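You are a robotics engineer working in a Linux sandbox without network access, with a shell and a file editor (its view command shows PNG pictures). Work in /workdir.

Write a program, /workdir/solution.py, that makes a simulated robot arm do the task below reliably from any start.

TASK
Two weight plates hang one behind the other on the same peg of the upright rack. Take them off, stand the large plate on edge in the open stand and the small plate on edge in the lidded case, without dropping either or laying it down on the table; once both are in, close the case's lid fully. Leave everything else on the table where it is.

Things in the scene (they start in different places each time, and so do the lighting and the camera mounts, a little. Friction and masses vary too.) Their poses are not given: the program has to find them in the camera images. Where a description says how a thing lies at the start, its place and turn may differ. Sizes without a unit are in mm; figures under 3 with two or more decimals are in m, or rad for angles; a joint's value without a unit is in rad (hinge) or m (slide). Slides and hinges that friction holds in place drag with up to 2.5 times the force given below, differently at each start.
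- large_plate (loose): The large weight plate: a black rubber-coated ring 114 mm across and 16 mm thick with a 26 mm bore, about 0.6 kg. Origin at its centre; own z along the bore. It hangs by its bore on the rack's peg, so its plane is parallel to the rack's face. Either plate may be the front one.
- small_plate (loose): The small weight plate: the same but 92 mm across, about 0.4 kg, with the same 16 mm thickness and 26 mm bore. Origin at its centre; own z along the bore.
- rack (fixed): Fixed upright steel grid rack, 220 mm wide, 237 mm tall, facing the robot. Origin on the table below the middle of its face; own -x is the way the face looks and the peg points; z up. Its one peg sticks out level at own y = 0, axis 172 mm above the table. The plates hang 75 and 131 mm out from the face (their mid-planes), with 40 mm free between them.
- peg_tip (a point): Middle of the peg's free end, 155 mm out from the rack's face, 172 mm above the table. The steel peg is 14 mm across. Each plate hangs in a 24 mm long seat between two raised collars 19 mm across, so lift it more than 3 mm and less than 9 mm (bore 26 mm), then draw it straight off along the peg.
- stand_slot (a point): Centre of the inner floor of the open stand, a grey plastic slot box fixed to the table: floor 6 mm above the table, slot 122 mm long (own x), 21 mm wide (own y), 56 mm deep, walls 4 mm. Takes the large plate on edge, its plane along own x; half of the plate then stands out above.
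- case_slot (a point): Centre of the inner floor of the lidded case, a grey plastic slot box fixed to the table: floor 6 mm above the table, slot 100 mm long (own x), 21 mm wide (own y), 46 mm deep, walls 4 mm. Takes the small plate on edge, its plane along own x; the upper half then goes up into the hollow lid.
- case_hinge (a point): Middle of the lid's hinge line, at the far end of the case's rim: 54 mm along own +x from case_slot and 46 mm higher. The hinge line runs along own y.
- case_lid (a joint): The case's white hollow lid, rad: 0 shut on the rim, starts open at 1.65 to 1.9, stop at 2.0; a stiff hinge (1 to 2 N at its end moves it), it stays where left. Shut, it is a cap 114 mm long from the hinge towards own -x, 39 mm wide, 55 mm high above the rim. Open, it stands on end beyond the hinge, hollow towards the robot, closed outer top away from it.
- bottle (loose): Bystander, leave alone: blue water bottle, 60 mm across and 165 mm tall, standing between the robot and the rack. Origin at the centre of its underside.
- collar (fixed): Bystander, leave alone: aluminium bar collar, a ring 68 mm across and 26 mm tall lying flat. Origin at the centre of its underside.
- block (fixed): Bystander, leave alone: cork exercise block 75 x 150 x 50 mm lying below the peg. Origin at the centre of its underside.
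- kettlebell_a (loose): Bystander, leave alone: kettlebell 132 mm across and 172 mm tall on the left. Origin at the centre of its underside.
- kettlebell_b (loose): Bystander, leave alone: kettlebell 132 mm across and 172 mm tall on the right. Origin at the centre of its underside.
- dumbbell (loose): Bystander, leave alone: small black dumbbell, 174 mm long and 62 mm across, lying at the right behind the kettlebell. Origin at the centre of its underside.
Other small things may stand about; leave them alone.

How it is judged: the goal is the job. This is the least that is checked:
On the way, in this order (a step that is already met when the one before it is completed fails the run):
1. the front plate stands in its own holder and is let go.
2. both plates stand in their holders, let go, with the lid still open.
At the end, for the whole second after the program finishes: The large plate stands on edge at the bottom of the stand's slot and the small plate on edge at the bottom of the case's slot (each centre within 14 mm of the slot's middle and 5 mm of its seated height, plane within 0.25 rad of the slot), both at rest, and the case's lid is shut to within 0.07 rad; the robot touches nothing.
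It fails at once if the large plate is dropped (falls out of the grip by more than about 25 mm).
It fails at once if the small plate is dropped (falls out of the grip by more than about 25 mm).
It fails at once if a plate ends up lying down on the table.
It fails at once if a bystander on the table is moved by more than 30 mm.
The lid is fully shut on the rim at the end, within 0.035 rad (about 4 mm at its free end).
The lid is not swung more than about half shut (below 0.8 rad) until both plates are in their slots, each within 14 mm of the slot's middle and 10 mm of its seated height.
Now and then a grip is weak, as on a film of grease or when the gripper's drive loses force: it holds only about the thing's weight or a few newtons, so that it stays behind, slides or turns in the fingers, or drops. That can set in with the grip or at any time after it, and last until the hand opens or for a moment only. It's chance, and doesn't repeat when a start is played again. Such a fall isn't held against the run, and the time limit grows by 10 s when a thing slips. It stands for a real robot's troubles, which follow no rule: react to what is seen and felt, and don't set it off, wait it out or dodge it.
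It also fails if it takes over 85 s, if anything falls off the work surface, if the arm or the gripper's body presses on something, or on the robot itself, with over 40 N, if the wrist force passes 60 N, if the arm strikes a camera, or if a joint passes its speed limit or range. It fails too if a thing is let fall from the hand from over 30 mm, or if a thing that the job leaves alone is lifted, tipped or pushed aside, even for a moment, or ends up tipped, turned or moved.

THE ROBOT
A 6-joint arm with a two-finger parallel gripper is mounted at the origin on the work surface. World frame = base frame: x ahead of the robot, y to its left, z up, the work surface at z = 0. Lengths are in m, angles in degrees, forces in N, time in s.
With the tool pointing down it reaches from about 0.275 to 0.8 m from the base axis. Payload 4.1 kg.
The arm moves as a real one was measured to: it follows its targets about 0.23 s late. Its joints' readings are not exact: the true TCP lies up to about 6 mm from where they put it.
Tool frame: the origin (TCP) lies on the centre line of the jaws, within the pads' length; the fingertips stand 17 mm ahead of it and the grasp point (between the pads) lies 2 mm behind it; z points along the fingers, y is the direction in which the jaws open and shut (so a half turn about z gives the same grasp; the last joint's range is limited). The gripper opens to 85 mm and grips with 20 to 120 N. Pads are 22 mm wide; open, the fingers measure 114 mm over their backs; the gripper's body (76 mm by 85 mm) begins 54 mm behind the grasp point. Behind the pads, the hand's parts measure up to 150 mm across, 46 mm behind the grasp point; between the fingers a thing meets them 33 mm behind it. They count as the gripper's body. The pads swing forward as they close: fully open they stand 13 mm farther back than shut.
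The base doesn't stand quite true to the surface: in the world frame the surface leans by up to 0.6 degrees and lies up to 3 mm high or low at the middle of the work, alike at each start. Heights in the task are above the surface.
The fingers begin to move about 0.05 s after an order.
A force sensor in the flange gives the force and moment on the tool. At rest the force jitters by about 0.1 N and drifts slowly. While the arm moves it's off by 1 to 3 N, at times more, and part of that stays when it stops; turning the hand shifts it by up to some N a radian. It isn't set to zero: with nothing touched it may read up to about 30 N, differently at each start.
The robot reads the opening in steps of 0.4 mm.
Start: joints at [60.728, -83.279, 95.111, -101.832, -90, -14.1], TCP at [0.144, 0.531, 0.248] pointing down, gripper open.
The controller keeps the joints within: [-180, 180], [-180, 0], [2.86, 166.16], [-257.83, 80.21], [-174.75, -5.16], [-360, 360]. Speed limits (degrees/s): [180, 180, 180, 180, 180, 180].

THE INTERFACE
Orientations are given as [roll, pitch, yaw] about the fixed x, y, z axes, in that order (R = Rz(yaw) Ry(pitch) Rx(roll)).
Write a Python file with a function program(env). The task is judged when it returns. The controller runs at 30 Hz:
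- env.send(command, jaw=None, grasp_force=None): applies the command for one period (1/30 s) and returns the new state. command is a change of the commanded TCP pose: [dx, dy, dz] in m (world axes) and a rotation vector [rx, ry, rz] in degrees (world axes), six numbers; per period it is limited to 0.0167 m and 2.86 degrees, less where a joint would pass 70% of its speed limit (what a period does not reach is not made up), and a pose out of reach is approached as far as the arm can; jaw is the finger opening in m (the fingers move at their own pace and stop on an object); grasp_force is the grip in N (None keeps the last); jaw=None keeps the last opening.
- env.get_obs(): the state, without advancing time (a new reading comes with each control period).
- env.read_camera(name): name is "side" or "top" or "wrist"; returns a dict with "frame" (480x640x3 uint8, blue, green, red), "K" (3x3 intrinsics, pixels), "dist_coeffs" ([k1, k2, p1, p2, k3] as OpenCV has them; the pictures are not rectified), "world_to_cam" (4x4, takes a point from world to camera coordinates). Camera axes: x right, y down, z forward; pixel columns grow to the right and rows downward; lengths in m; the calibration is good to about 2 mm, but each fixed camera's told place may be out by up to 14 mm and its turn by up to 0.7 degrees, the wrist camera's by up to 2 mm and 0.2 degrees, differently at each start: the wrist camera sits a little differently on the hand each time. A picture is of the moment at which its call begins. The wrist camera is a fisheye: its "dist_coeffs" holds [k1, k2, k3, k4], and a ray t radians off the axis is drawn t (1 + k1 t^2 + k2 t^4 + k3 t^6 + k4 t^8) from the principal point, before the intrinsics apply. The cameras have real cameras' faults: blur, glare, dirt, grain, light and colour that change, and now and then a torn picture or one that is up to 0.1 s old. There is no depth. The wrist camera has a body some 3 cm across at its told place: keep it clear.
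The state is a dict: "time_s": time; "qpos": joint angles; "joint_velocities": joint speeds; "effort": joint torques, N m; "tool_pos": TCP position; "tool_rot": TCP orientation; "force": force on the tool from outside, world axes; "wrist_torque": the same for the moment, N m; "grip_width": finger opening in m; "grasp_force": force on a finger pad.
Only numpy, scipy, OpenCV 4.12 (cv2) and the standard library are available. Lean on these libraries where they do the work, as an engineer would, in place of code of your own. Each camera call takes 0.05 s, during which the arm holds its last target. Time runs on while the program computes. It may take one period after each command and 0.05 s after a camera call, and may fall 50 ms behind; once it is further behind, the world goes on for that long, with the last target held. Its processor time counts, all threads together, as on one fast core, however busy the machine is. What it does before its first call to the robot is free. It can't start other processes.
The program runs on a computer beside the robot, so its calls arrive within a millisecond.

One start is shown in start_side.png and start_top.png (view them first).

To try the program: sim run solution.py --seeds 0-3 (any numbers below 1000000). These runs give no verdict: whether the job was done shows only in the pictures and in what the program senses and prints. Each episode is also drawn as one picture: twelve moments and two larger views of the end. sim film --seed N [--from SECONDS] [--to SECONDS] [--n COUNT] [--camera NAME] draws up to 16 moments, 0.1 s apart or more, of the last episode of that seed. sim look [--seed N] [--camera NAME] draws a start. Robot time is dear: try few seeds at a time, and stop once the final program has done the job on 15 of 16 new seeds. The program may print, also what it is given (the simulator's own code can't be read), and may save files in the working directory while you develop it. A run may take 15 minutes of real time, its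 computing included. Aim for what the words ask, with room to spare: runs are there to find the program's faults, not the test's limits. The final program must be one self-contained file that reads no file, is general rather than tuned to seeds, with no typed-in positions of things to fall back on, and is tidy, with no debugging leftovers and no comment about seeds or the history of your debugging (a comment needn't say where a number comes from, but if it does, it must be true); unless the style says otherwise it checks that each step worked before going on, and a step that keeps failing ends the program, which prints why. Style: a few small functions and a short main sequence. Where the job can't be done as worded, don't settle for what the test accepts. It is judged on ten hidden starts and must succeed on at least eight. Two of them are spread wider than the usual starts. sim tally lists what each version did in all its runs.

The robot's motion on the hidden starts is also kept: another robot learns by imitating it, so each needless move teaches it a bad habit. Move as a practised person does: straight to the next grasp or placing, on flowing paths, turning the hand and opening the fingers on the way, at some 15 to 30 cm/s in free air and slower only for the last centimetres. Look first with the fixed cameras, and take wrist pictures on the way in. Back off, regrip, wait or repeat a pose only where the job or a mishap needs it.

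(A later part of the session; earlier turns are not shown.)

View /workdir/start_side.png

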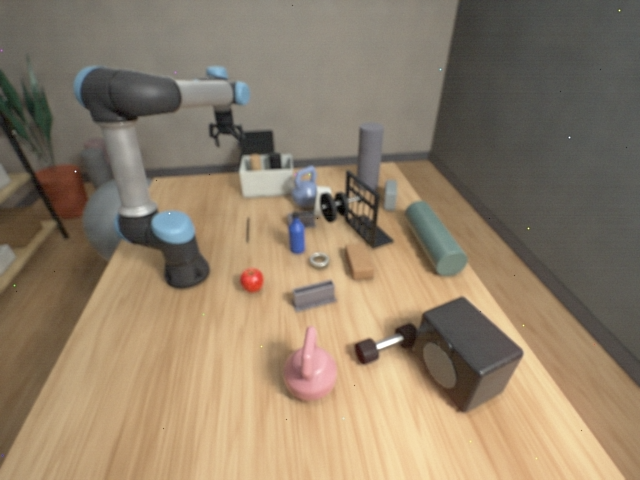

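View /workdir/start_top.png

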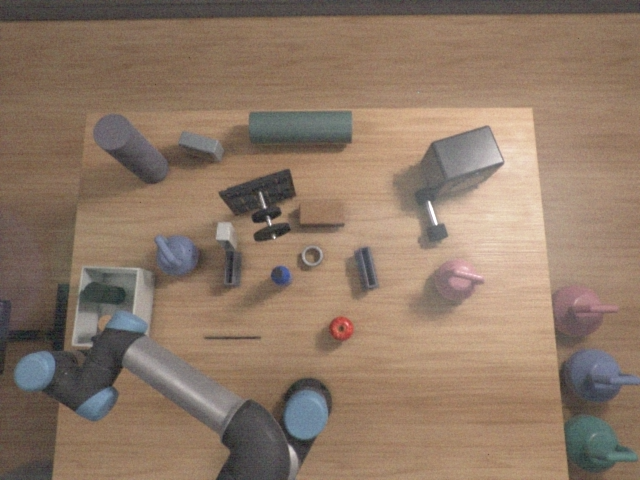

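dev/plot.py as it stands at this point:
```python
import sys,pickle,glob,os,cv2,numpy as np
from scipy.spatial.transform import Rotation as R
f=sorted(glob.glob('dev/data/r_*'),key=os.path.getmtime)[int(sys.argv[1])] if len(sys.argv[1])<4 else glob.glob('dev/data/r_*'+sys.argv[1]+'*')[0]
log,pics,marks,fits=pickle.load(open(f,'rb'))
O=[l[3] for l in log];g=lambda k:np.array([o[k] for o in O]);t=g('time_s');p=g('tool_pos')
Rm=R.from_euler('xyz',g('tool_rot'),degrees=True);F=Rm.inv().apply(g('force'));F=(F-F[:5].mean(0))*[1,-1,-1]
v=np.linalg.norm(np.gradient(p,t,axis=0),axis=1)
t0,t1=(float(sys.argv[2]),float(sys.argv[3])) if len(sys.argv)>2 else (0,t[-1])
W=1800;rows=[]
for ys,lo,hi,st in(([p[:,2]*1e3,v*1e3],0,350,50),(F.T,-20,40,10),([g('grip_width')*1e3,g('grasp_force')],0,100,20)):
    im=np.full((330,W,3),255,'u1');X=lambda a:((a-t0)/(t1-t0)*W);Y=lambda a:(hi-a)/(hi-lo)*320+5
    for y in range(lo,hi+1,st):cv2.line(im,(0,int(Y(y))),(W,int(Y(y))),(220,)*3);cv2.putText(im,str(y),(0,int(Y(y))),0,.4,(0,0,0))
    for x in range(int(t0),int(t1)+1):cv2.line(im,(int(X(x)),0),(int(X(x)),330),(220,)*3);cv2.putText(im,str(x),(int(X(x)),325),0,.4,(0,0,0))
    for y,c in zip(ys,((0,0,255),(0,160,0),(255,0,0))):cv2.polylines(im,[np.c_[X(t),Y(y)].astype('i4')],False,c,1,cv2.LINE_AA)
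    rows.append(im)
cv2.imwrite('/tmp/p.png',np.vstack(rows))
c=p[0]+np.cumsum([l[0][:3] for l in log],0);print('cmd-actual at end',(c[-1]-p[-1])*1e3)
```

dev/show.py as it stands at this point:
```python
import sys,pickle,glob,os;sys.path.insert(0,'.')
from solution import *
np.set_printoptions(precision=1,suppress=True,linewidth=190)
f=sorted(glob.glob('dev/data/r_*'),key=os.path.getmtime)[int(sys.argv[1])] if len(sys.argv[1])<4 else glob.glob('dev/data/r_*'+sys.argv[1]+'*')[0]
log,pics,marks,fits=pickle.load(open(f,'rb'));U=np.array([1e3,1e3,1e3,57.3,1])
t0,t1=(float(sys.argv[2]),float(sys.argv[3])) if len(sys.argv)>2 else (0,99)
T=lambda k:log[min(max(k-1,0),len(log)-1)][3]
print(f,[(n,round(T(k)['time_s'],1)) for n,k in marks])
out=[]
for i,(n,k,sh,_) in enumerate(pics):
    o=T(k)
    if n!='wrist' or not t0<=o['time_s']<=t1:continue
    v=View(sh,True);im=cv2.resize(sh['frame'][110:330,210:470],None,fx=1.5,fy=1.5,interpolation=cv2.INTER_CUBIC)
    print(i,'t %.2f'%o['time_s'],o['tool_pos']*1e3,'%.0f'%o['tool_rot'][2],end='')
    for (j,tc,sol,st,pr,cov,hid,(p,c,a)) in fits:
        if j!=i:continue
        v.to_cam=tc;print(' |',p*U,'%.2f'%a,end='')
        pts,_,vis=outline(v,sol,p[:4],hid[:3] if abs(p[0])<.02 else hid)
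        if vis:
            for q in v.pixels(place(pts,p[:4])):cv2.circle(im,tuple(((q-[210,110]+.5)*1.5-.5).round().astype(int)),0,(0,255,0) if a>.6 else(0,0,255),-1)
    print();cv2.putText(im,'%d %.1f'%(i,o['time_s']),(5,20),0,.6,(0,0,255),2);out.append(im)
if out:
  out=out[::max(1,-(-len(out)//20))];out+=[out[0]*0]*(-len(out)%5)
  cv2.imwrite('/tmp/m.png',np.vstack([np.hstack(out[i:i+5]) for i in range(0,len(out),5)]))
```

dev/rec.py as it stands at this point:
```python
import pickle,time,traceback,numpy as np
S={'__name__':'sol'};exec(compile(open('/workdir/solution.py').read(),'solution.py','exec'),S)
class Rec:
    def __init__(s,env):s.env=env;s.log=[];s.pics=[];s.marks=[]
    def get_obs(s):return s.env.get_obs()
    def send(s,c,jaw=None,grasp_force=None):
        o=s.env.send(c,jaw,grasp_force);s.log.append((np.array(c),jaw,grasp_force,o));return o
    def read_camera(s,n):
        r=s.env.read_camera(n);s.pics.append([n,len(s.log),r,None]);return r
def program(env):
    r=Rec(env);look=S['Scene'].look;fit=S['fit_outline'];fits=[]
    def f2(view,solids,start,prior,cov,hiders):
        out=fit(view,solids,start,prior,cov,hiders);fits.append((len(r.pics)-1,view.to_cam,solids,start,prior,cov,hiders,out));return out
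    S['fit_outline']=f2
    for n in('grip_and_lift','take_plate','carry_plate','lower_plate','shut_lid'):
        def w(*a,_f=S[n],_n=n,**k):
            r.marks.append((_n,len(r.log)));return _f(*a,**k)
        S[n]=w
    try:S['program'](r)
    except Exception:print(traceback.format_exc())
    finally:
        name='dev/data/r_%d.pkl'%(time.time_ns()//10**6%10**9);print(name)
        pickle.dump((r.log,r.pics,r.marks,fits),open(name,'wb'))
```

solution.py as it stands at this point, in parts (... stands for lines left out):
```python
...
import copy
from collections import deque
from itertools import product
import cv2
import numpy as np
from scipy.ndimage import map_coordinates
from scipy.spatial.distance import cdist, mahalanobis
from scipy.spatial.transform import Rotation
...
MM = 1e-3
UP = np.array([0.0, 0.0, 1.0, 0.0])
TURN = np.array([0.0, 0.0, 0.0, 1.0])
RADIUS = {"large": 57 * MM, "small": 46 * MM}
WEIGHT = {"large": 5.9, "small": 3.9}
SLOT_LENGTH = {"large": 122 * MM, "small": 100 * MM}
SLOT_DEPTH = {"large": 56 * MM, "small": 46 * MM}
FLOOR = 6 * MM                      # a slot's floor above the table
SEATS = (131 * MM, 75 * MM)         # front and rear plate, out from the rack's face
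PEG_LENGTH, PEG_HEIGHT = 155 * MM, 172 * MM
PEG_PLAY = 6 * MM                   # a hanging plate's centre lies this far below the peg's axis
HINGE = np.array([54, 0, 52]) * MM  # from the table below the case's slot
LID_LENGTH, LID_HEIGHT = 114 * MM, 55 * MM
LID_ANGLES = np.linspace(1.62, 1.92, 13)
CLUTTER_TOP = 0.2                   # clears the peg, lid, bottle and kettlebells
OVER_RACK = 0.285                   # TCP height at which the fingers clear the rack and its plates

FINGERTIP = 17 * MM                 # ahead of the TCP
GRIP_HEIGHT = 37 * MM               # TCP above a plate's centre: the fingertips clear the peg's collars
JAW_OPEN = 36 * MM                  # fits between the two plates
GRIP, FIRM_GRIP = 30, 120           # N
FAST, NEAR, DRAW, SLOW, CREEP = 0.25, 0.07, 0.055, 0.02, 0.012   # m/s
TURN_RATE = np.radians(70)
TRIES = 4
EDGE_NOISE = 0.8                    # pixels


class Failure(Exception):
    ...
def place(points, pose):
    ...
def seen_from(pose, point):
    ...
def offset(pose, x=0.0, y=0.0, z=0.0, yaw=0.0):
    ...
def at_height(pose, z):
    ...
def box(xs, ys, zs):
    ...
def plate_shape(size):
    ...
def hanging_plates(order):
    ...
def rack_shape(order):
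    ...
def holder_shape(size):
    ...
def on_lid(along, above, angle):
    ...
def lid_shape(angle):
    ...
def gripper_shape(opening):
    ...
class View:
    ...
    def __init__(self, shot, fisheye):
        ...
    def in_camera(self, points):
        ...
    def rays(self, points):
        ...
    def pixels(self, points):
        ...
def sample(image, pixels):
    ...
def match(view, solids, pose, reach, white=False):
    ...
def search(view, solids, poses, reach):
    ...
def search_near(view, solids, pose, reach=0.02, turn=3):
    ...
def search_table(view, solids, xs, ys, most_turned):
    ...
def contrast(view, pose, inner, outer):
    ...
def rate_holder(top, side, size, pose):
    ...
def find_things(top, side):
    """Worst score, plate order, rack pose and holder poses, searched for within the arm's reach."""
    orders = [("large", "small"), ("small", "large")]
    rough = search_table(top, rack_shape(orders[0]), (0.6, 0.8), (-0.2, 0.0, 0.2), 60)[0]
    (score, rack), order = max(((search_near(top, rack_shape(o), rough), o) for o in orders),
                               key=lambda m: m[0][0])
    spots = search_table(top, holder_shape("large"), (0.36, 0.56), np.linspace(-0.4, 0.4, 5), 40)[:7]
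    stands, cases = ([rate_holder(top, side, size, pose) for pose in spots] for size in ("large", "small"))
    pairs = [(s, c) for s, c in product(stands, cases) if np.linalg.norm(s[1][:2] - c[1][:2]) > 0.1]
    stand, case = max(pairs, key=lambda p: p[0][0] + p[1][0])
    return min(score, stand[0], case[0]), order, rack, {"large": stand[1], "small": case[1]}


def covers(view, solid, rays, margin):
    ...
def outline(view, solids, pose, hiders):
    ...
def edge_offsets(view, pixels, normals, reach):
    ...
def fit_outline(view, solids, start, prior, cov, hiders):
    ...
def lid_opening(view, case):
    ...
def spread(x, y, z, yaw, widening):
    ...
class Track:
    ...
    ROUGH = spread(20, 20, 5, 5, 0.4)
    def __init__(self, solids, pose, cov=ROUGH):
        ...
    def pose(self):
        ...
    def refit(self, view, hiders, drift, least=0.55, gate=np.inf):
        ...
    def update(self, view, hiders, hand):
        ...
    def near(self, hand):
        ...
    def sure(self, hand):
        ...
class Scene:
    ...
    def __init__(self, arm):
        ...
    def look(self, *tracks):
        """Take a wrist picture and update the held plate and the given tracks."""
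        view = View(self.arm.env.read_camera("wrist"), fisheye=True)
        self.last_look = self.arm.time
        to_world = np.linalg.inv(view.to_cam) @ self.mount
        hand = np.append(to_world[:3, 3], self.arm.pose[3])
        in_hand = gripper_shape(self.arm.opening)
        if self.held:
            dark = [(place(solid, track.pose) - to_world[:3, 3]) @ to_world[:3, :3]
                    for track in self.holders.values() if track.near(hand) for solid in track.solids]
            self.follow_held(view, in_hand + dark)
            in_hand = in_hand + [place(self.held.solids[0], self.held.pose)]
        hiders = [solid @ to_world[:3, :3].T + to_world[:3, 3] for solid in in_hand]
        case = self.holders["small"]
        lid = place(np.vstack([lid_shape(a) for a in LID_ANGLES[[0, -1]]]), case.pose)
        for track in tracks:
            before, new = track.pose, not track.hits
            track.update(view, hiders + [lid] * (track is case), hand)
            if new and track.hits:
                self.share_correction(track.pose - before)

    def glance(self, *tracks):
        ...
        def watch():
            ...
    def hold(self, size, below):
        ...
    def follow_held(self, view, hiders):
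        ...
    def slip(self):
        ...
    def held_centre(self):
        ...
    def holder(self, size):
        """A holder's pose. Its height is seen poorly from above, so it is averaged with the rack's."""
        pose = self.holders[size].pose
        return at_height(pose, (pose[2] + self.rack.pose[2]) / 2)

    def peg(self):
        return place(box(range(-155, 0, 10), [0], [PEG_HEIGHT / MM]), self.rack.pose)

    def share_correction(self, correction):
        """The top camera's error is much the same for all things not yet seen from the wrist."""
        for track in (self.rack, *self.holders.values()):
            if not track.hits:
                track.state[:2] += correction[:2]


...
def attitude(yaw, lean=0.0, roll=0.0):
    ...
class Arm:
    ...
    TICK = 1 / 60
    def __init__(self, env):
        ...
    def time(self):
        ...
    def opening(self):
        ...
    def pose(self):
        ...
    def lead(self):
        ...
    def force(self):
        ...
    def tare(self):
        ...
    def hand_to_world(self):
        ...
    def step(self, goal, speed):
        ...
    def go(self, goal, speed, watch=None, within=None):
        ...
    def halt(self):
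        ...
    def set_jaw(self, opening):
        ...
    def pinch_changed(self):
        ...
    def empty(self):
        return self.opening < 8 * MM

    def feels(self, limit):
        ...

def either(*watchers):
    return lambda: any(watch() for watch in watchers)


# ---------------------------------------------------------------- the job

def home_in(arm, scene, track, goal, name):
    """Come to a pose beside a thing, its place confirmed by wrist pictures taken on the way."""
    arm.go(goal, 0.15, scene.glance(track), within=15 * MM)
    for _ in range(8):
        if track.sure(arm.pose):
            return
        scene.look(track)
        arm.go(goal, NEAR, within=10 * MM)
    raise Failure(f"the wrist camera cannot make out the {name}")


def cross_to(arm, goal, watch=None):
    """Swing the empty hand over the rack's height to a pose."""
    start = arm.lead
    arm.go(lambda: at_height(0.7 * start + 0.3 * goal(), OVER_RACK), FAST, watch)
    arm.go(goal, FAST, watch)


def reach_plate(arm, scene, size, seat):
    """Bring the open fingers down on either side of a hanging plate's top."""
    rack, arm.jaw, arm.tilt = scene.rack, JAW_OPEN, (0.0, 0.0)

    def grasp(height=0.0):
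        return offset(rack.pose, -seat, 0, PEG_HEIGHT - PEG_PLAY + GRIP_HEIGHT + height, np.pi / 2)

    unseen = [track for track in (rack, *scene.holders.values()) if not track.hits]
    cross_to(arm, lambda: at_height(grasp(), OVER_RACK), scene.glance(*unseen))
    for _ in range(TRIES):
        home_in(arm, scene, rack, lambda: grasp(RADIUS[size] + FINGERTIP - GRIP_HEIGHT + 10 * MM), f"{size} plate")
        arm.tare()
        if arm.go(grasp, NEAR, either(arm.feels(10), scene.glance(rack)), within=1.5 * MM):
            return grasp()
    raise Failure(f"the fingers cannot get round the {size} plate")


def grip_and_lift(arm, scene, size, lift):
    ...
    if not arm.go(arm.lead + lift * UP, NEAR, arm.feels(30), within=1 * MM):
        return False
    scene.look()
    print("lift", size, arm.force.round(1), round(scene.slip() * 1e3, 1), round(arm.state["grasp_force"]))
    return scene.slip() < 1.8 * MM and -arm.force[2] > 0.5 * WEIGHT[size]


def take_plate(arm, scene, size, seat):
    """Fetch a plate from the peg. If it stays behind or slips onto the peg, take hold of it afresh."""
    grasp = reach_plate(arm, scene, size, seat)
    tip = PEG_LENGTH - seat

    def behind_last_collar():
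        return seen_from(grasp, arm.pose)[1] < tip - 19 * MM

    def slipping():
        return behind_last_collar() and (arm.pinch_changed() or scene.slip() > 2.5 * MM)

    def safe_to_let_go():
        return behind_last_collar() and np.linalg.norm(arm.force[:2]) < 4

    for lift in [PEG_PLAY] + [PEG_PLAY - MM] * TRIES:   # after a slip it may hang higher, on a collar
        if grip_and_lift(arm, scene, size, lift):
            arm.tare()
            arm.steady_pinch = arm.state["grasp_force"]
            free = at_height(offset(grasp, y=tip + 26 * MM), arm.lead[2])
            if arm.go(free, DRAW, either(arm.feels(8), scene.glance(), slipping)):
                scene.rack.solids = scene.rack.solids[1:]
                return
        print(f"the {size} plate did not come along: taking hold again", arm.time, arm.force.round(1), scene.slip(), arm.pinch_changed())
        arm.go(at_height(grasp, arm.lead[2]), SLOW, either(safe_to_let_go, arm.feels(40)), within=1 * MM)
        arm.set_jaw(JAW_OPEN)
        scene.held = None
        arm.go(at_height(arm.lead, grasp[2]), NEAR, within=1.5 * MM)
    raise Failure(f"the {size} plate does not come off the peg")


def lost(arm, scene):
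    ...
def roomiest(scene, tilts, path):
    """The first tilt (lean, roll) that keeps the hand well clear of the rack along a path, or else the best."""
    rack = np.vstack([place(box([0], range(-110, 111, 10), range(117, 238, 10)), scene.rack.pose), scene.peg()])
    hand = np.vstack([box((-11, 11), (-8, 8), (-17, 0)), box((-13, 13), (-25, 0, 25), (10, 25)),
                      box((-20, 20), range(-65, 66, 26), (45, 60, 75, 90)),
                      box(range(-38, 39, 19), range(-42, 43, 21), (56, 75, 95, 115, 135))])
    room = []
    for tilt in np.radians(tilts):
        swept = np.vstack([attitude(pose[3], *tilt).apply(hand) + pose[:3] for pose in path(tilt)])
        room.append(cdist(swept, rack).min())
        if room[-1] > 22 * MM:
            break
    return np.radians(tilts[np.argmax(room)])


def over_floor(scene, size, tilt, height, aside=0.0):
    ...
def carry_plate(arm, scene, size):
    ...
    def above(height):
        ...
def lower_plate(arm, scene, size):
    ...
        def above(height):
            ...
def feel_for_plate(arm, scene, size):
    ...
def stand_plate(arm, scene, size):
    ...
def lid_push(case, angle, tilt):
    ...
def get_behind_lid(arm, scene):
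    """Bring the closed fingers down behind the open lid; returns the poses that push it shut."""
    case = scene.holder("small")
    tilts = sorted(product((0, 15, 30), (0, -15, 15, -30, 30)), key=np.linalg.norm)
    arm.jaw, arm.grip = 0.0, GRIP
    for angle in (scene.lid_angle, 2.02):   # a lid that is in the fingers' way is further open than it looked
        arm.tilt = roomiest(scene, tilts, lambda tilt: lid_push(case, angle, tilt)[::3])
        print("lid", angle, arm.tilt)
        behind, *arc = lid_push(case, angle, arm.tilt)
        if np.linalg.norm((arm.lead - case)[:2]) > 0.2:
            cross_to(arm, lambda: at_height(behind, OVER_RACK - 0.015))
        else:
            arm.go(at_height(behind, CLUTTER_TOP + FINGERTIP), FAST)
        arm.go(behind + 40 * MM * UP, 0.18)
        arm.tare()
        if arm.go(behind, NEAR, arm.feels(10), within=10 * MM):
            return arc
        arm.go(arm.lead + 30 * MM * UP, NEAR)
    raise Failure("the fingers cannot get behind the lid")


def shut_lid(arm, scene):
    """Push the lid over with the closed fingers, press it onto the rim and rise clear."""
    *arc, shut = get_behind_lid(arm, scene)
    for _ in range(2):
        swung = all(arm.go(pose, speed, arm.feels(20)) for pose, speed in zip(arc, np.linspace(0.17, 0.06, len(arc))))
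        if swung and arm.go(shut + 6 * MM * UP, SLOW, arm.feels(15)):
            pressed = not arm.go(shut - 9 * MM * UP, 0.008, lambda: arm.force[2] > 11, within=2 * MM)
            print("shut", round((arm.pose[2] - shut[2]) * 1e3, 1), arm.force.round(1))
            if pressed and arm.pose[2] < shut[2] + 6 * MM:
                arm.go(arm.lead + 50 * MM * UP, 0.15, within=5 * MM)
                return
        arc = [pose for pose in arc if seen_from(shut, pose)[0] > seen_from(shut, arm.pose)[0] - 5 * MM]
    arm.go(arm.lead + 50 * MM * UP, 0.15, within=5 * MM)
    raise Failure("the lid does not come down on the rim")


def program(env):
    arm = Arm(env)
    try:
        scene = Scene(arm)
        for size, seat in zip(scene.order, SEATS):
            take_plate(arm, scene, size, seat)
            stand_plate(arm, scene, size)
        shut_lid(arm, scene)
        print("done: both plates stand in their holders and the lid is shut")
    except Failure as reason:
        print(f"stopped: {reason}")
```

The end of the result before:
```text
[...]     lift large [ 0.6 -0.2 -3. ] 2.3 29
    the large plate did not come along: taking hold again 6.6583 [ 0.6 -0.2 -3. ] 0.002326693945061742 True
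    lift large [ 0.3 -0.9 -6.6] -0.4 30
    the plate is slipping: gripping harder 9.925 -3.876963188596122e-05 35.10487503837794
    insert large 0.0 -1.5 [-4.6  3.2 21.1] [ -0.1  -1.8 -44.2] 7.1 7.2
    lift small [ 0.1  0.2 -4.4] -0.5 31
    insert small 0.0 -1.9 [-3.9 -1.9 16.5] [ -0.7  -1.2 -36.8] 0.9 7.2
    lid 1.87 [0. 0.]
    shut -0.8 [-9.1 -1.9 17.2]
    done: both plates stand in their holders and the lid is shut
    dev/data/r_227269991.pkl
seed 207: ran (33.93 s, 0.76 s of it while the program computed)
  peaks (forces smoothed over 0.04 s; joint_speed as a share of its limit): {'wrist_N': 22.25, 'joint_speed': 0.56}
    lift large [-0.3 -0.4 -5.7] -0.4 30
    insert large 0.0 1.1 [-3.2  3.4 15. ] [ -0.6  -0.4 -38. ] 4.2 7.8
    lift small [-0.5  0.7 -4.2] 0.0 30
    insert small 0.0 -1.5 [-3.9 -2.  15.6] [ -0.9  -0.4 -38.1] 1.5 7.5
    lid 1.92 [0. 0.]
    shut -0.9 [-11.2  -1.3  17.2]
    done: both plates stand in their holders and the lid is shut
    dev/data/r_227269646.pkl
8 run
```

```bash
cd /workdir; python3 dev/plot.py 227259472 21 26; cp /tmp/p.png /tmp/p1.png;python3 dev/plot.py 227265732 6 14; cp /tmp/p.png /tmp/p2.png; python3 dev/plot.py 227269991 8 16; python3 -c "
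import cv2,numpy as np
cv2.imwrite('/tmp/p.png',np.vstack([cv2.imread(f)[330:] for f in('/tmp/p1.png','/tmp/p2.png','/tmp/p.png')]))
import pickle
for f,a in(('227259472',23.3),('227265732',7.55),('227269991',9.9)):
  log=pickle.load(open(f'dev/data/r_{f}.pkl','rb'))[0]
  print(f)
  for l in log:
    o=l[3]
    if a-.2<o['time_s']<a+.5:print(round(o['time_s'],2),round(o['grasp_force'],1),round(o['grip_width']*1e3,1),o['force'].round(1),round(o['tool_pos'][2]*1e3,1))
"; python3 dev/show.py 227265732 6.5 11 | cut -c1-100;python3 dev/show.py 227269991 9 13 | cut -c1-100
```

View /tmp/p.png

```text
cmd-actual at end [-0.23331309 -0.04461627  4.00738149]
cmd-actual at end [-0.17338446 -0.07216489  3.95658132]
cmd-actual at end [-0.19544516 -0.07688754  3.98694326]
227259472
23.12 29.9 15.4 [  2.   -0.4 -10. ] 164.0
23.16 29.9 15.4 [ 1.8  1.1 -9.4] 160.9
23.19 29.9 15.4 [ 2.1  0.3 -9.3] 158.3
23.23 29.2 15.4 [ 1.7  1.5 -6.3] 156.2
23.31 32.5 15.0 [ 2.5 -0.  -8.3] 152.3
23.34 32.5 15.0 [ 2.6  0.6 -8.1] 151.4
23.38 117.4 12.6 [ 2.2  0.2 -8.3] 150.5
23.41 117.5 12.6 [ 2.2  0.3 -7.8] 149.8
23.44 117.5 12.6 [ 2.3  0.1 -7.8] 149.2
23.48 117.5 12.6 [ 2.3  0.1 -7.9] 148.6
23.51 117.5 12.6 [ 2.   0.1 -8.7] 148.1
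23.54 117.5 12.6 [ 2.1 -0.3 -8.4] 147.6
23.57 117.5 12.6 [ 2.  -0.  -8.2] 147.1
23.61 117.5 12.6 [ 2.  -0.2 -8.7] 146.6
23.64 117.5 12.6 [ 2.3 -0.1 -8.8] 146.1
23.68 117.5 12.6 [ 1.8  0.2 -8.3] 145.6
23.71 117.5 12.6 [ 2.2  0.3 -7.9] 145.1
23.74 117.5 12.6 [ 2.4  0.4 -8.6] 144.5
23.77 117.5 12.6 [ 2.2  0.4 -8.4] 143.9
227265732
7.38 29.4 15.4 [ 3.9 -1.4 -8.9] 217.3
7.46 32.8 15.4 [ 4.  -1.9 -8.6] 217.3
7.49 32.8 15.4 [ 4.5 -1.6 -9.3] 217.3
7.53 32.8 15.4 [ 5.2 -1.2 -9.5] 217.3
7.56 32.8 15.4 [ 5.4 -1.4 -9.5] 217.4
7.59 32.8 15.4 [ 4.8 -0.5 -8.9] 217.4
7.62 117.1 13.8 [ 5.  -1.  -8.6] 217.4
7.71 117.1 13.8 [ 4.7 -1.7 -9.2] 217.7
7.74 117.1 13.8 [  4.3  -0.9 -10.2] 218.1
7.78 117.1 13.8 [  4.4  -1.2 -11. ] 219.0
7.81 117.1 13.8 [  3.8  -1.7 -11.6] 220.5
7.84 117.1 13.8 [ 4.3 -1.  -9.8] 222.8
7.88 117.1 13.8 [  4.1  -0.8 -10. ] 225.9
7.96 117.1 13.8 [ 3.9 -1.2 -8.1] 236.4
7.99 117.1 13.8 [ 4.2 -1.1 -8.2] 240.9
8.03 117.1 13.8 [ 3.4 -0.6 -9.9] 245.6
227269991
9.71 30.0 15.4 [ 8.9  2.3 -5.2] 223.3
9.79 30.0 15.4 [ 8.5  2.8 -2.4] 233.8
9.82 30.0 15.4 [ 9.1  2.5 -4.3] 238.3
9.86 30.0 15.4 [ 8.6  2.5 -5. ] 242.9
9.89 29.8 15.4 [ 6.9  2.7 -1.9] 248.2
9.93 35.1 15.4 [ 6.4  3.1 -8.8] 254.0
9.96 117.2 13.8 [ 8.3  3.3 -4.2] 259.5
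10.04 117.1 13.8 [ 7.5  3.4 -1.3] 272.0
10.07 117.1 13.8 [ 8.1  3.  -2.1] 276.0
10.11 117.1 13.8 [ 7.4  2.2 -1.7] 279.2
10.14 117.1 13.8 [ 8.4  2.7 -1.3] 282.0
10.18 117.2 13.8 [ 7.7  2.1 -2.4] 284.4
10.21 117.2 13.8 [ 8.7  2.2 -2.8] 286.3
10.29 117.2 13.8 [ 7.8  2.1 -2.2] 289.8
10.32 117.2 13.8 [ 7.6  2.6 -2.4] 290.7
10.36 117.2 13.8 [ 7.8  3.1 -2.8] 291.4
10.39 117.2 13.8 [ 8.5  2.8 -1.7] 291.9
dev/data/r_227265732.pkl [('take_plate', 0.9), ('grip_and_lift', 5.6), ('carry_plate', 7.6), ('lower
20 t 6.62 [587.3 -63.2 216.9] 103 | [ -0.6  -0.5 -37.1  90.    0.4] 0.97
21 t 6.88 [586.5 -63.4 217.2] 103 | [ -0.6  -0.5 -37.1  90.    0.4] 0.97
22 t 7.12 [579.3 -65.  217.3] 103 | [ -0.7  -0.5 -37.5  89.9   0.4] 0.94
23 t 7.38 [567.1 -67.8 217.3] 103 | [ -0.6  -0.5 -37.6  89.9   0.4] 1.00
24 t 7.62 [553.8 -70.8 217.4] 103 | [ -0.4  -0.6 -40.7  89.9   0.3] 0.94
25 t 7.88 [541.6 -73.5 225.9] 105 | [ -0.3  -0.6 -40.9  89.9   0.3] 0.90
26 t 8.12 [533.4 -81.2 262. ] 112 | [ -0.3  -0.6 -41.   89.9   0.3] 0.84
27 t 8.38 [ 527.1 -102.3  287.3] 124 | [ -0.4  -0.6 -41.7  89.9   0.3] 0.83 | [ 512.2 -202.9   -1.  
28 t 8.62 [ 522.5 -125.7  292.7] 140 | [ -0.4  -0.6 -41.3  89.9   0.3] 0.59 | [ 511.6 -202.3   -0.7 
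29 t 8.88 [ 518.8 -149.4  293.4] 157 | [ -0.4  -0.6 -41.5  89.9   0.3] 0.59 | [ 511.6 -201.4   -0.4 
30 t 9.12 [ 515.5 -173.6  293.4] 173 | [ -0.3  -0.7 -40.7  89.9   0.3] 0.76 | [ 511.4 -201.     2.3 
31 t 9.38 [ 512.5 -195.   283.8] -172 | [ -0.3  -0.7 -40.7  89.9   0.3] 0.00 | [ 510.5 -201.1    3.4
32 t 9.62 [ 511.6 -201.2  247.7] -167 | [ -0.3  -0.7 -40.7  89.9   0.3] 0.00 | [ 510.4 -201.1    3.5
33 t 9.88 [ 510.9 -201.9  207.7] -166 | [ -0.3  -0.7 -40.7  89.9   0.3] 0.00 | [ 510.2 -201.     3.5
34 t 10.12 [ 510.2 -201.7  181.5] -166 | [ -0.3  -0.7 -40.7  89.9   0.3] 0.00 | [ 510.5 -200.9    3.
dev/data/r_227269991.pkl [('take_plate', 0.9), ('grip_and_lift', 5.7), ('grip_and_lift', 7.5), ('car
26 t 9.21 [551.  -75.7 214.6] 96 | [ -0.4  -1.8 -37.1  90.2  -0.1] 1.00
27 t 9.46 [537.5 -77.1 214.7] 96 | [ -0.3  -1.8 -36.3  90.2  -0.1] 1.00 | [ 442.9 -144.6    3.5    1
28 t 9.71 [525.1 -78.3 223.3] 98 | [ -0.4  -1.8 -37.2  90.2  -0.1] 0.97 | [ 443.4 -142.7    6.3    1
29 t 9.96 [515.3 -81.6 259.5] 104 | [ -0.1  -1.8 -43.7  90.3  -0.1] 1.00 | [ 443.4 -142.1    7.7    
30 t 10.21 [501.  -92.3 286.3] 115 | [ -0.1  -1.8 -44.3  90.3  -0.1] 1.00 | [ 442.4 -141.8    8.1   
31 t 10.46 [ 486.2 -105.1  292.6] 130 | [ -0.1  -1.8 -44.1  90.3  -0.1] 0.92 | [ 441.7 -141.8    8. 
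32 t 10.71 [ 472.  -117.6  293.4] 147 | [ -0.1  -1.8 -43.9  90.3  -0.1] 0.76 | [ 441.2 -142.2    7.9
33 t 10.96 [ 457.6 -130.   293.4] 163 | [ -0.1  -1.8 -44.2  90.3  -0.1] 1.00 | [ 440.2 -142.4    7.7
34 t 11.21 [ 445.1 -140.9  280.3] 177 | [ -0.1  -1.8 -44.2  90.3  -0.1] 0.00 | [ 439.5 -142.8    7.2
35 t 11.46 [ 441.5 -144.   241.8] -179 | [ -0.1  -1.8 -44.2  90.3  -0.1] 0.00 | [ 439.2 -142.7    7.
36 t 11.71 [ 440.1 -144.4  202.3] -178 | [ -0.1  -1.8 -44.2  90.3  -0.1] 0.00 | [ 439.1 -142.7    7.
```

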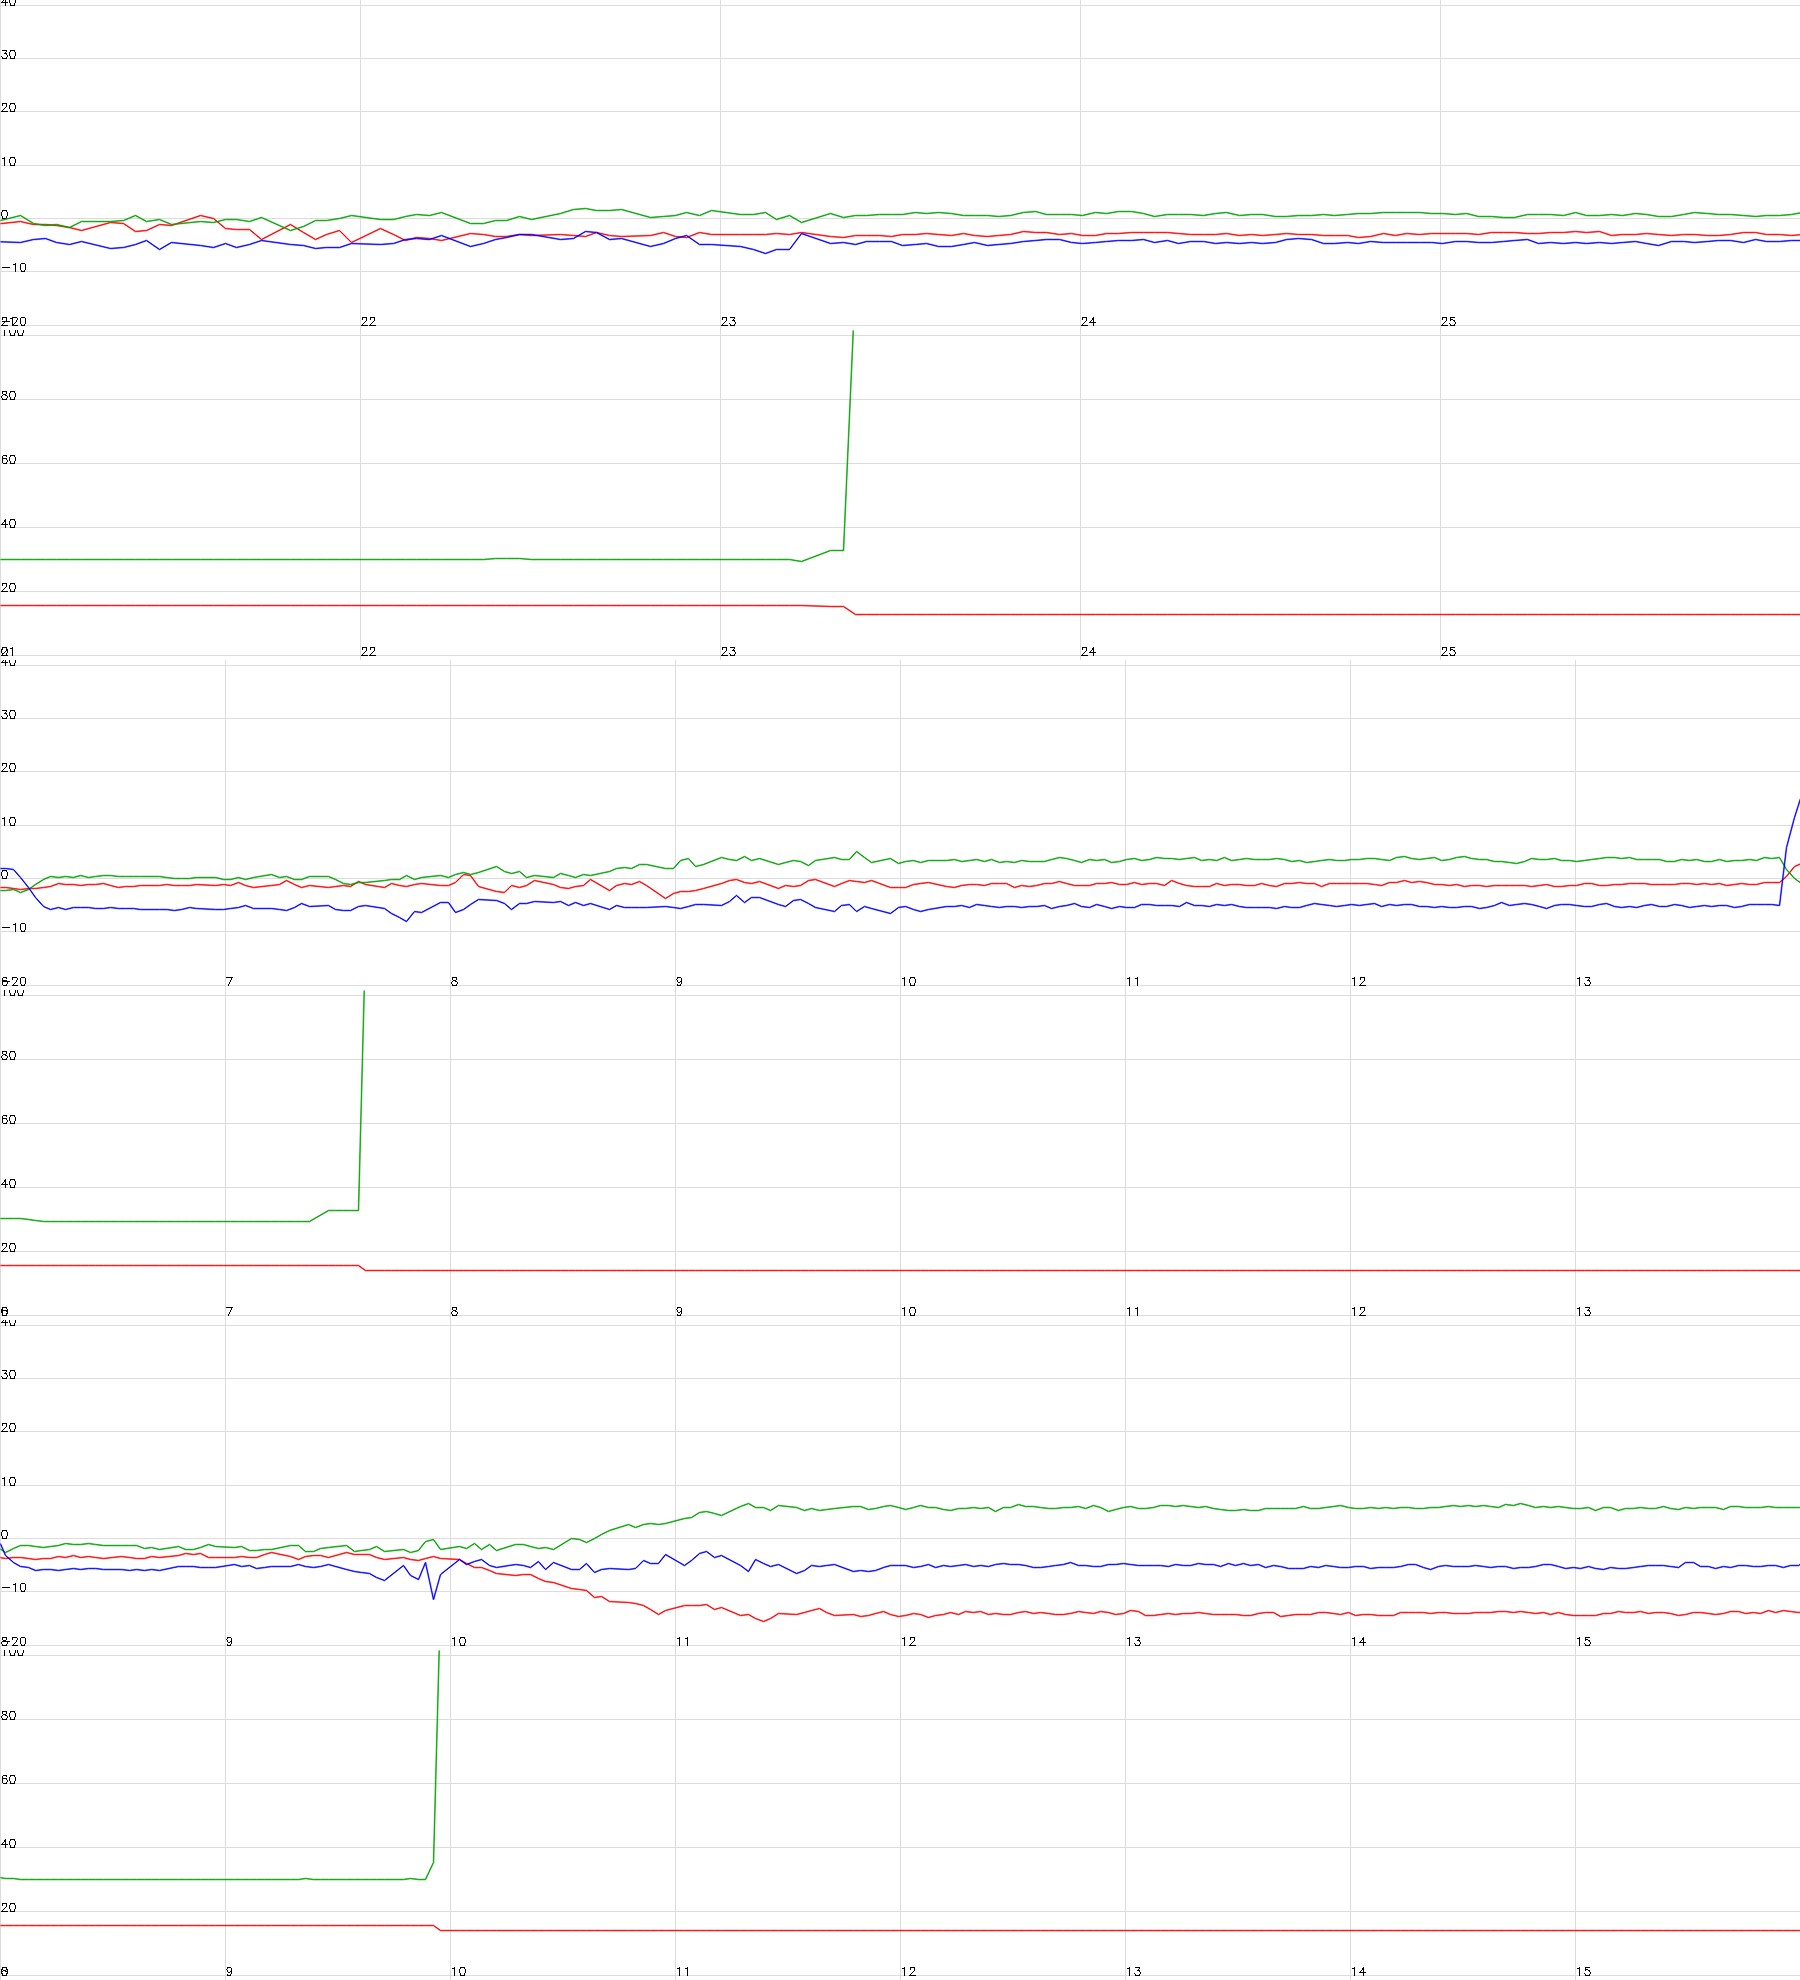

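```bash
cd /workdir; python3 - <<'E'
s=open('solution.py').read()
def rep(a,b,n=1):
    global s
    assert s.count(a)==n,(s.count(a),a)
    s=s.replace(a,b)
def between(a,b,new):
    global s
    i=s.index(a);j=s.index(b,i) if b else len(s);s=s[:i]+new+s[j:]
rep("GRIP, FIRM_GRIP = 30, 120           # N","GRIP, FIRM_GRIP = 30, 80            # N")
rep("return self.opening < 8 * MM","return self.opening < 6 * MM")
rep('''    orders = [("large", "small"), ("small", "large")]
    rough = search_table(top, rack_shape(orders[0])''','''    rough = search_table(top, rack_shape(ORDERS[0])''')
rep("for o in orders),","for o in ORDERS),")
rep("FLOOR = 6",'ORDERS = [("large", "small"), ("small", "large")]\nFLOOR = 6')
rep('''            before, new = track.pose, not track.hits
''','''            before, new = track.pose, not track.hits
            if new and track is self.rack:
                self.check_order(view, hiders)
''')
rep('''    def share_correction''','''    def check_order(self, view, hiders):
        """Reverse the plates' order if a closer look fits that clearly better."""
        if outline(view, self.rack.solids, self.rack.pose, hiders)[2] > 0.45:
            kept, other = (search_near(view, hanging_plates(order), self.rack.pose, 0.03, 5)[0]
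                           for order in (self.order, self.order[::-1]))
            print("order", round(kept, 2), round(other, 2))
            if other > kept + 0.05:
                self.order = self.order[::-1]
                self.rack.solids = hanging_plates(self.order)

    def share_correction''')
between("def home_in","def cross_to",'''def home_in(arm, scene, track, goal, name):
    """Come to a pose just above a thing, its place confirmed by wrist pictures taken on the way."""
    for aside in (-0.05, 0.05, None):
        arm.go(goal, 0.15, scene.glance(track), within=15 * MM)
        for _ in range(3):
            if not track.sure(arm.pose):
                scene.look(track)
                arm.go(goal, NEAR, within=10 * MM)
        if track.hits >= 2:
            return
        if aside:
            print(f"the {name} is hard to see: looking from another place")
            raised = at_height(arm.lead, OVER_RACK + 0.02)
            arm.go(raised, 0.15, scene.glance(track))
            arm.go(offset(raised, -0.03, aside), 0.15, scene.glance(track), within=10 * MM)
            arm.go(lambda: at_height(goal(), raised[2]), 0.15, scene.glance(track))
    raise Failure(f"the wrist camera cannot make out the {name}")


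''')
rep("def reach_plate(arm, scene, size, seat):","def reach_plate(arm, scene, seat):")
rep('''grasp(RADIUS[size] + FINGERTIP - GRIP_HEIGHT + 10 * MM), f"{size} plate")''','''grasp(RADIUS["large"] + FINGERTIP - GRIP_HEIGHT + 8 * MM), "hanging plate")''')
rep('''f"the fingers cannot get round the {size} plate"''','"the fingers cannot get round the hanging plate"')
rep('''def take_plate(arm, scene, size, seat):
    """Fetch a plate from the peg. If it stays behind or slips onto the peg, take hold of it afresh."""
    grasp = reach_plate(arm, scene, size, seat)
    tip = PEG_LENGTH - seat
''','''def take_plate(arm, scene, seat):
    """Fetch a plate from the peg and return its size. If it slips, take hold of it afresh."""
    grasp = reach_plate(arm, scene, seat)
    size, tip = scene.order[SEATS.index(seat)], PEG_LENGTH - seat
''')
rep("scene.rack.solids[1:]\n                return\n","scene.rack.solids[1:]\n                return size\n")
rep('''        for size, seat in zip(scene.order, SEATS):
            take_plate(arm, scene, size, seat)
''','''        for seat in SEATS:
            size = take_plate(arm, scene, seat)
''')
rep('''    """The first tilt (lean, roll) that keeps the hand well clear of the rack along a path, or else the best."""''','''    """The first tilt (lean, roll) that keeps the hand clear of the rack and in easy reach, or else the best."""''')
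rep('''        swept = np.vstack([attitude(pose[3], *tilt).apply(hand) + pose[:3] for pose in path(tilt)])
        room.append(cdist(swept, rack).min())
''','''        poses = path(tilt)
        swept = np.vstack([attitude(pose[3], *tilt).apply(hand) + pose[:3] for pose in poses])
        wrist = attitude(poses[0][3], *tilt).apply([0, 0, WRIST]) + poses[0][:3]
        room.append(min(cdist(swept, rack).min(), REACH - np.linalg.norm(wrist[:2])))
''')
rep("GRIP_HEIGHT = 37","WRIST, REACH = 0.256, 0.79          # the wrist's distance from the TCP, and at most from the base axis\nGRIP_HEIGHT = 37")
rep("    arm.jaw, arm.grip = 0.0, GRIP\n","")
rep("        arm.go(behind + 40 * MM * UP, 0.18)\n","        arm.jaw, arm.grip = 0.0, GRIP\n        arm.go(behind + 40 * MM * UP, 0.18)\n")
between("def shut_lid","def program",'''def press_lid(arm, shut):
    """Press the almost shut lid down. True if it meets a hard stop at the height of the rim."""
    if not arm.go(shut + 6 * MM * UP, SLOW, arm.feels(18)):
        return False
    for limit in (11, 18):
        stopped = not arm.go(shut - 10 * MM * UP, 0.008, lambda: arm.force[2] > limit, within=2 * MM)
        print("shut", round((arm.pose[2] - shut[2]) * 1e3, 1), arm.force.round(1))
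        if stopped and arm.pose[2] < shut[2] + 6 * MM:
            return True
    return False


def shut_lid(arm, scene):
    """Push the lid over with the closed fingers, press it onto the rim and rise clear."""
    *arc, shut = get_behind_lid(arm, scene)
    speeds = np.linspace(0.17, 0.06, len(arc))
    closed = all(arm.go(pose, speed, arm.feels(22)) for pose, speed in zip(arc, speeds)) and press_lid(arm, shut)
    arm.go(arm.lead + 50 * MM * UP, 0.15, within=5 * MM)
    if not closed:
        raise Failure("the lid does not come down on the rim")


''')
open('solution.py','w').write(s)
r=open('dev/rec.py').read()
r=r.replace("def program(env):\n","""def inject():
    lo,ft,gb,of=S['lower_plate'],S['find_things'],S['get_behind_lid'],S['over_floor'];n=[0]
    def ft2(*a):
        sc,o,r,h=ft(*a);return sc,o[::-1],r,h
    def lo2(arm,scene,size):
        n[0]+=1
        if n[0]==1:
            scene.held.state[1]+=.004;scene.held.cov*=1e-6;scene.follow_held=lambda *a:None
            r=lo(arm,scene,size);del scene.follow_held;return r
        step=arm.step;z=S['over_floor'](scene,size,arm.tilt,.035)[2];k=[0]
        def st(g,s):
            if arm.pose[2]<z and k[0]<7:
                k[0]+=1;arm.jaw=.022 if k[0]<7 else 0.
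            return step(g,s)
        arm.step=st;r=lo(arm,scene,size);arm.step=step;print('lower',r);return r
    def gb2(arm,scene):
        scene.lid_angle=1.5;return gb(arm,scene)
    S.update(lower_plate=lo2,find_things=ft2,get_behind_lid=gb2)
def program(env):
    inject()
""")
open('dev/inj.py','w').write(r)
E
sim run dev/inj.py --seeds 202 & sim run dev/rec.py --seeds 45 & sim run dev/rec.py --seeds 23 & sim run dev/rec.py --seeds 103; wait
```

```text
seed 45: ran (34.21 s, 0.82 s of it while the program computed)
  peaks (forces smoothed over 0.04 s; joint_speed as a share of its limit): {'wrist_N': 21.89, 'joint_speed': 0.52}
  printed:
    order 0.64 0.65
    lift large [ 0.1 -0.2 -5.5] -0.2 30
    tilt [0. 0.] [0.228 0.12  0.18 ]
    insert large 0.0 -2.2 [-2.4  6.4 23.2] [ -0.7  -1.3 -37.5] 7.7 7.6
    lift small [ 0.1 -0.3 -3.3] -0.4 30
    tilt [0. 0.] [-0.014 -0.425  0.182]
    insert small 0.0 0.3 [-2.9 -1.5 14.5] [ -0.8  -1.3 -37.8] -0.1 8.8
    lid 1.77 [0. 0.]
    shut 0.0 [-8.9 -1.7 14.4]
    done: both plates stand in their holders and the lid is shut
    dev/data/r_227458389.pkl
seed 23: ran (34.68 s, 0.73 s of it while the program computed)
  peaks (forces smoothed over 0.04 s; joint_speed as a share of its limit): {'wrist_N': 24.71, 'joint_speed': 0.48}
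  printed:
    order 0.62 0.57
    lift small [ 0.5 -0.2 -4.3] -0.4 30
    tilt [0. 0.] [ 0.138 -0.191  0.179]
    insert small 0.0 0.2 [-3.6 -1.5 20.9] [ -0.6  -1.3 -36.6] 1.5 9.5
    lift large [ 0.2 -0.  -7.5] -0.1 29
    tilt [0. 0.] [0.135 0.107 0.182]
    insert large 0.0 -1.0 [-3.   3.  17.2] [ -0.7  -1.8 -36.2] 6.8 9.3
    lid 1.92 [0. 0.]
    shut -2.0 [-12.3  -1.3  17.5]
    done: both plates stand in their holders and the lid is shut
    dev/data/r_227459929.pkl
seed 45 drawn, picture: /workdir/pics/film_29_45.png
1 run
seed 23 drawn, picture: /workdir/pics/film_30_23.png
1 run
seed 103: ran (35.33 s, 0.78 s of it while the program computed)
  peaks (forces smoothed over 0.04 s; joint_speed as a share of its limit): {'wrist_N': 26.02, 'joint_speed': 0.57}
  printed:
    order 0.61 0.51
    lift small [ 0.3  0.1 -4.2] -0.4 31
    tilt [0. 0.] [0.013 0.376 0.179]
    insert small 0.0 2.7 [-1.6  1.  14.5] [ -1.   -1.7 -37. ] 1.8 7.1
    lift large [ 0.3  0.5 -7.5] -0.5 30
    tilt [0. 0.] [ 0.06  -0.239  0.177]
    insert large 0.0 0.1 [-3.1 -1.9 15.4] [ -1.1  -2.1 -37.6] -0.5 6.7
    lid 1.7200000000000002 [0. 0.]
    shut 1.3 [-9.   8.3 20.2]
    done: both plates stand in their holders and the lid is shut
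    dev/data/r_227461781.pkl
seed 103 drawn, picture: /workdir/pics/film_28_103.png
1 run
seed 202: stopped at 35.87 s: the program stopped with an error, or used up its computing time (35.87 s, 0.75 s of it while the program computed)
  peaks (forces smoothed over 0.04 s; joint_speed as a share of its limit): {'wrist_N': 48.15, 'joint_speed': 0.55}
  printed:
    Traceback (most recent call last):
      File "/workdir/dev/inj.py", line 42, in program
        pickle.dump((r.log,r.pics,r.marks,fits),open(name,'wb'))
        ~~~~~~~~~~~^^^^^^^^^^^^^^^^^^^^^^^^^^^^^^^^^^^^^^^^^^^^^
    OSError: [Errno 27] File too large
    order 0.5 0.67
    lift large [ 0.6 -0.1 -7.6] 0.0 29
    tilt [0. 0.] [0.237 0.287 0.179]
    insert large 0.0 56.1 [-2.8  2.9 20.4] [ -0.8   3.5 -37.2] 5.2 7.2
    insert large 0.002 56.4 [-4.   7.6 22.6] [ -0.8   3.5 -37.2] 5.2 7.2
    insert large -0.002 0.7 [-2.   2.8 17.3] [ -0.8   3.5 -37.2] 5.1 7.2
    lift small [ 0.3 -0.6 -4.8] 0.2 30
    tilt [0. 0.] [ 0.102 -0.245  0.18 ]
    insert small 0.0 24.5 [-0.  -0.6  5.5] [ -0.8  -0.4 -37.5] -0.3 7.9
    insert small 0.002 21.3 [-7.8 -7.3 46.7] [ -0.8  -0.4 -37.5] -1.1 7.9
    insert small -0.002 22.0 [ 0.4 -1.1 32.9] [ -0.8  -0.4 -37.5] -2.0 7.9
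    insert small 0.004 22.3 [-8.  -9.6 42.3] [ -0.8  -0.4 -37.5] -2.8 7.9
    insert small -0.004 22.5 [-1.8  0.6 38.9] [ -0.8  -0.4 -37.5] -3.4 7.9
    stopped: the small plate does not go into its slot
    dev/data/r_227464758.pkl
seed 202 drawn, picture: /workdir/pics/film_31_202.png
1 run
```

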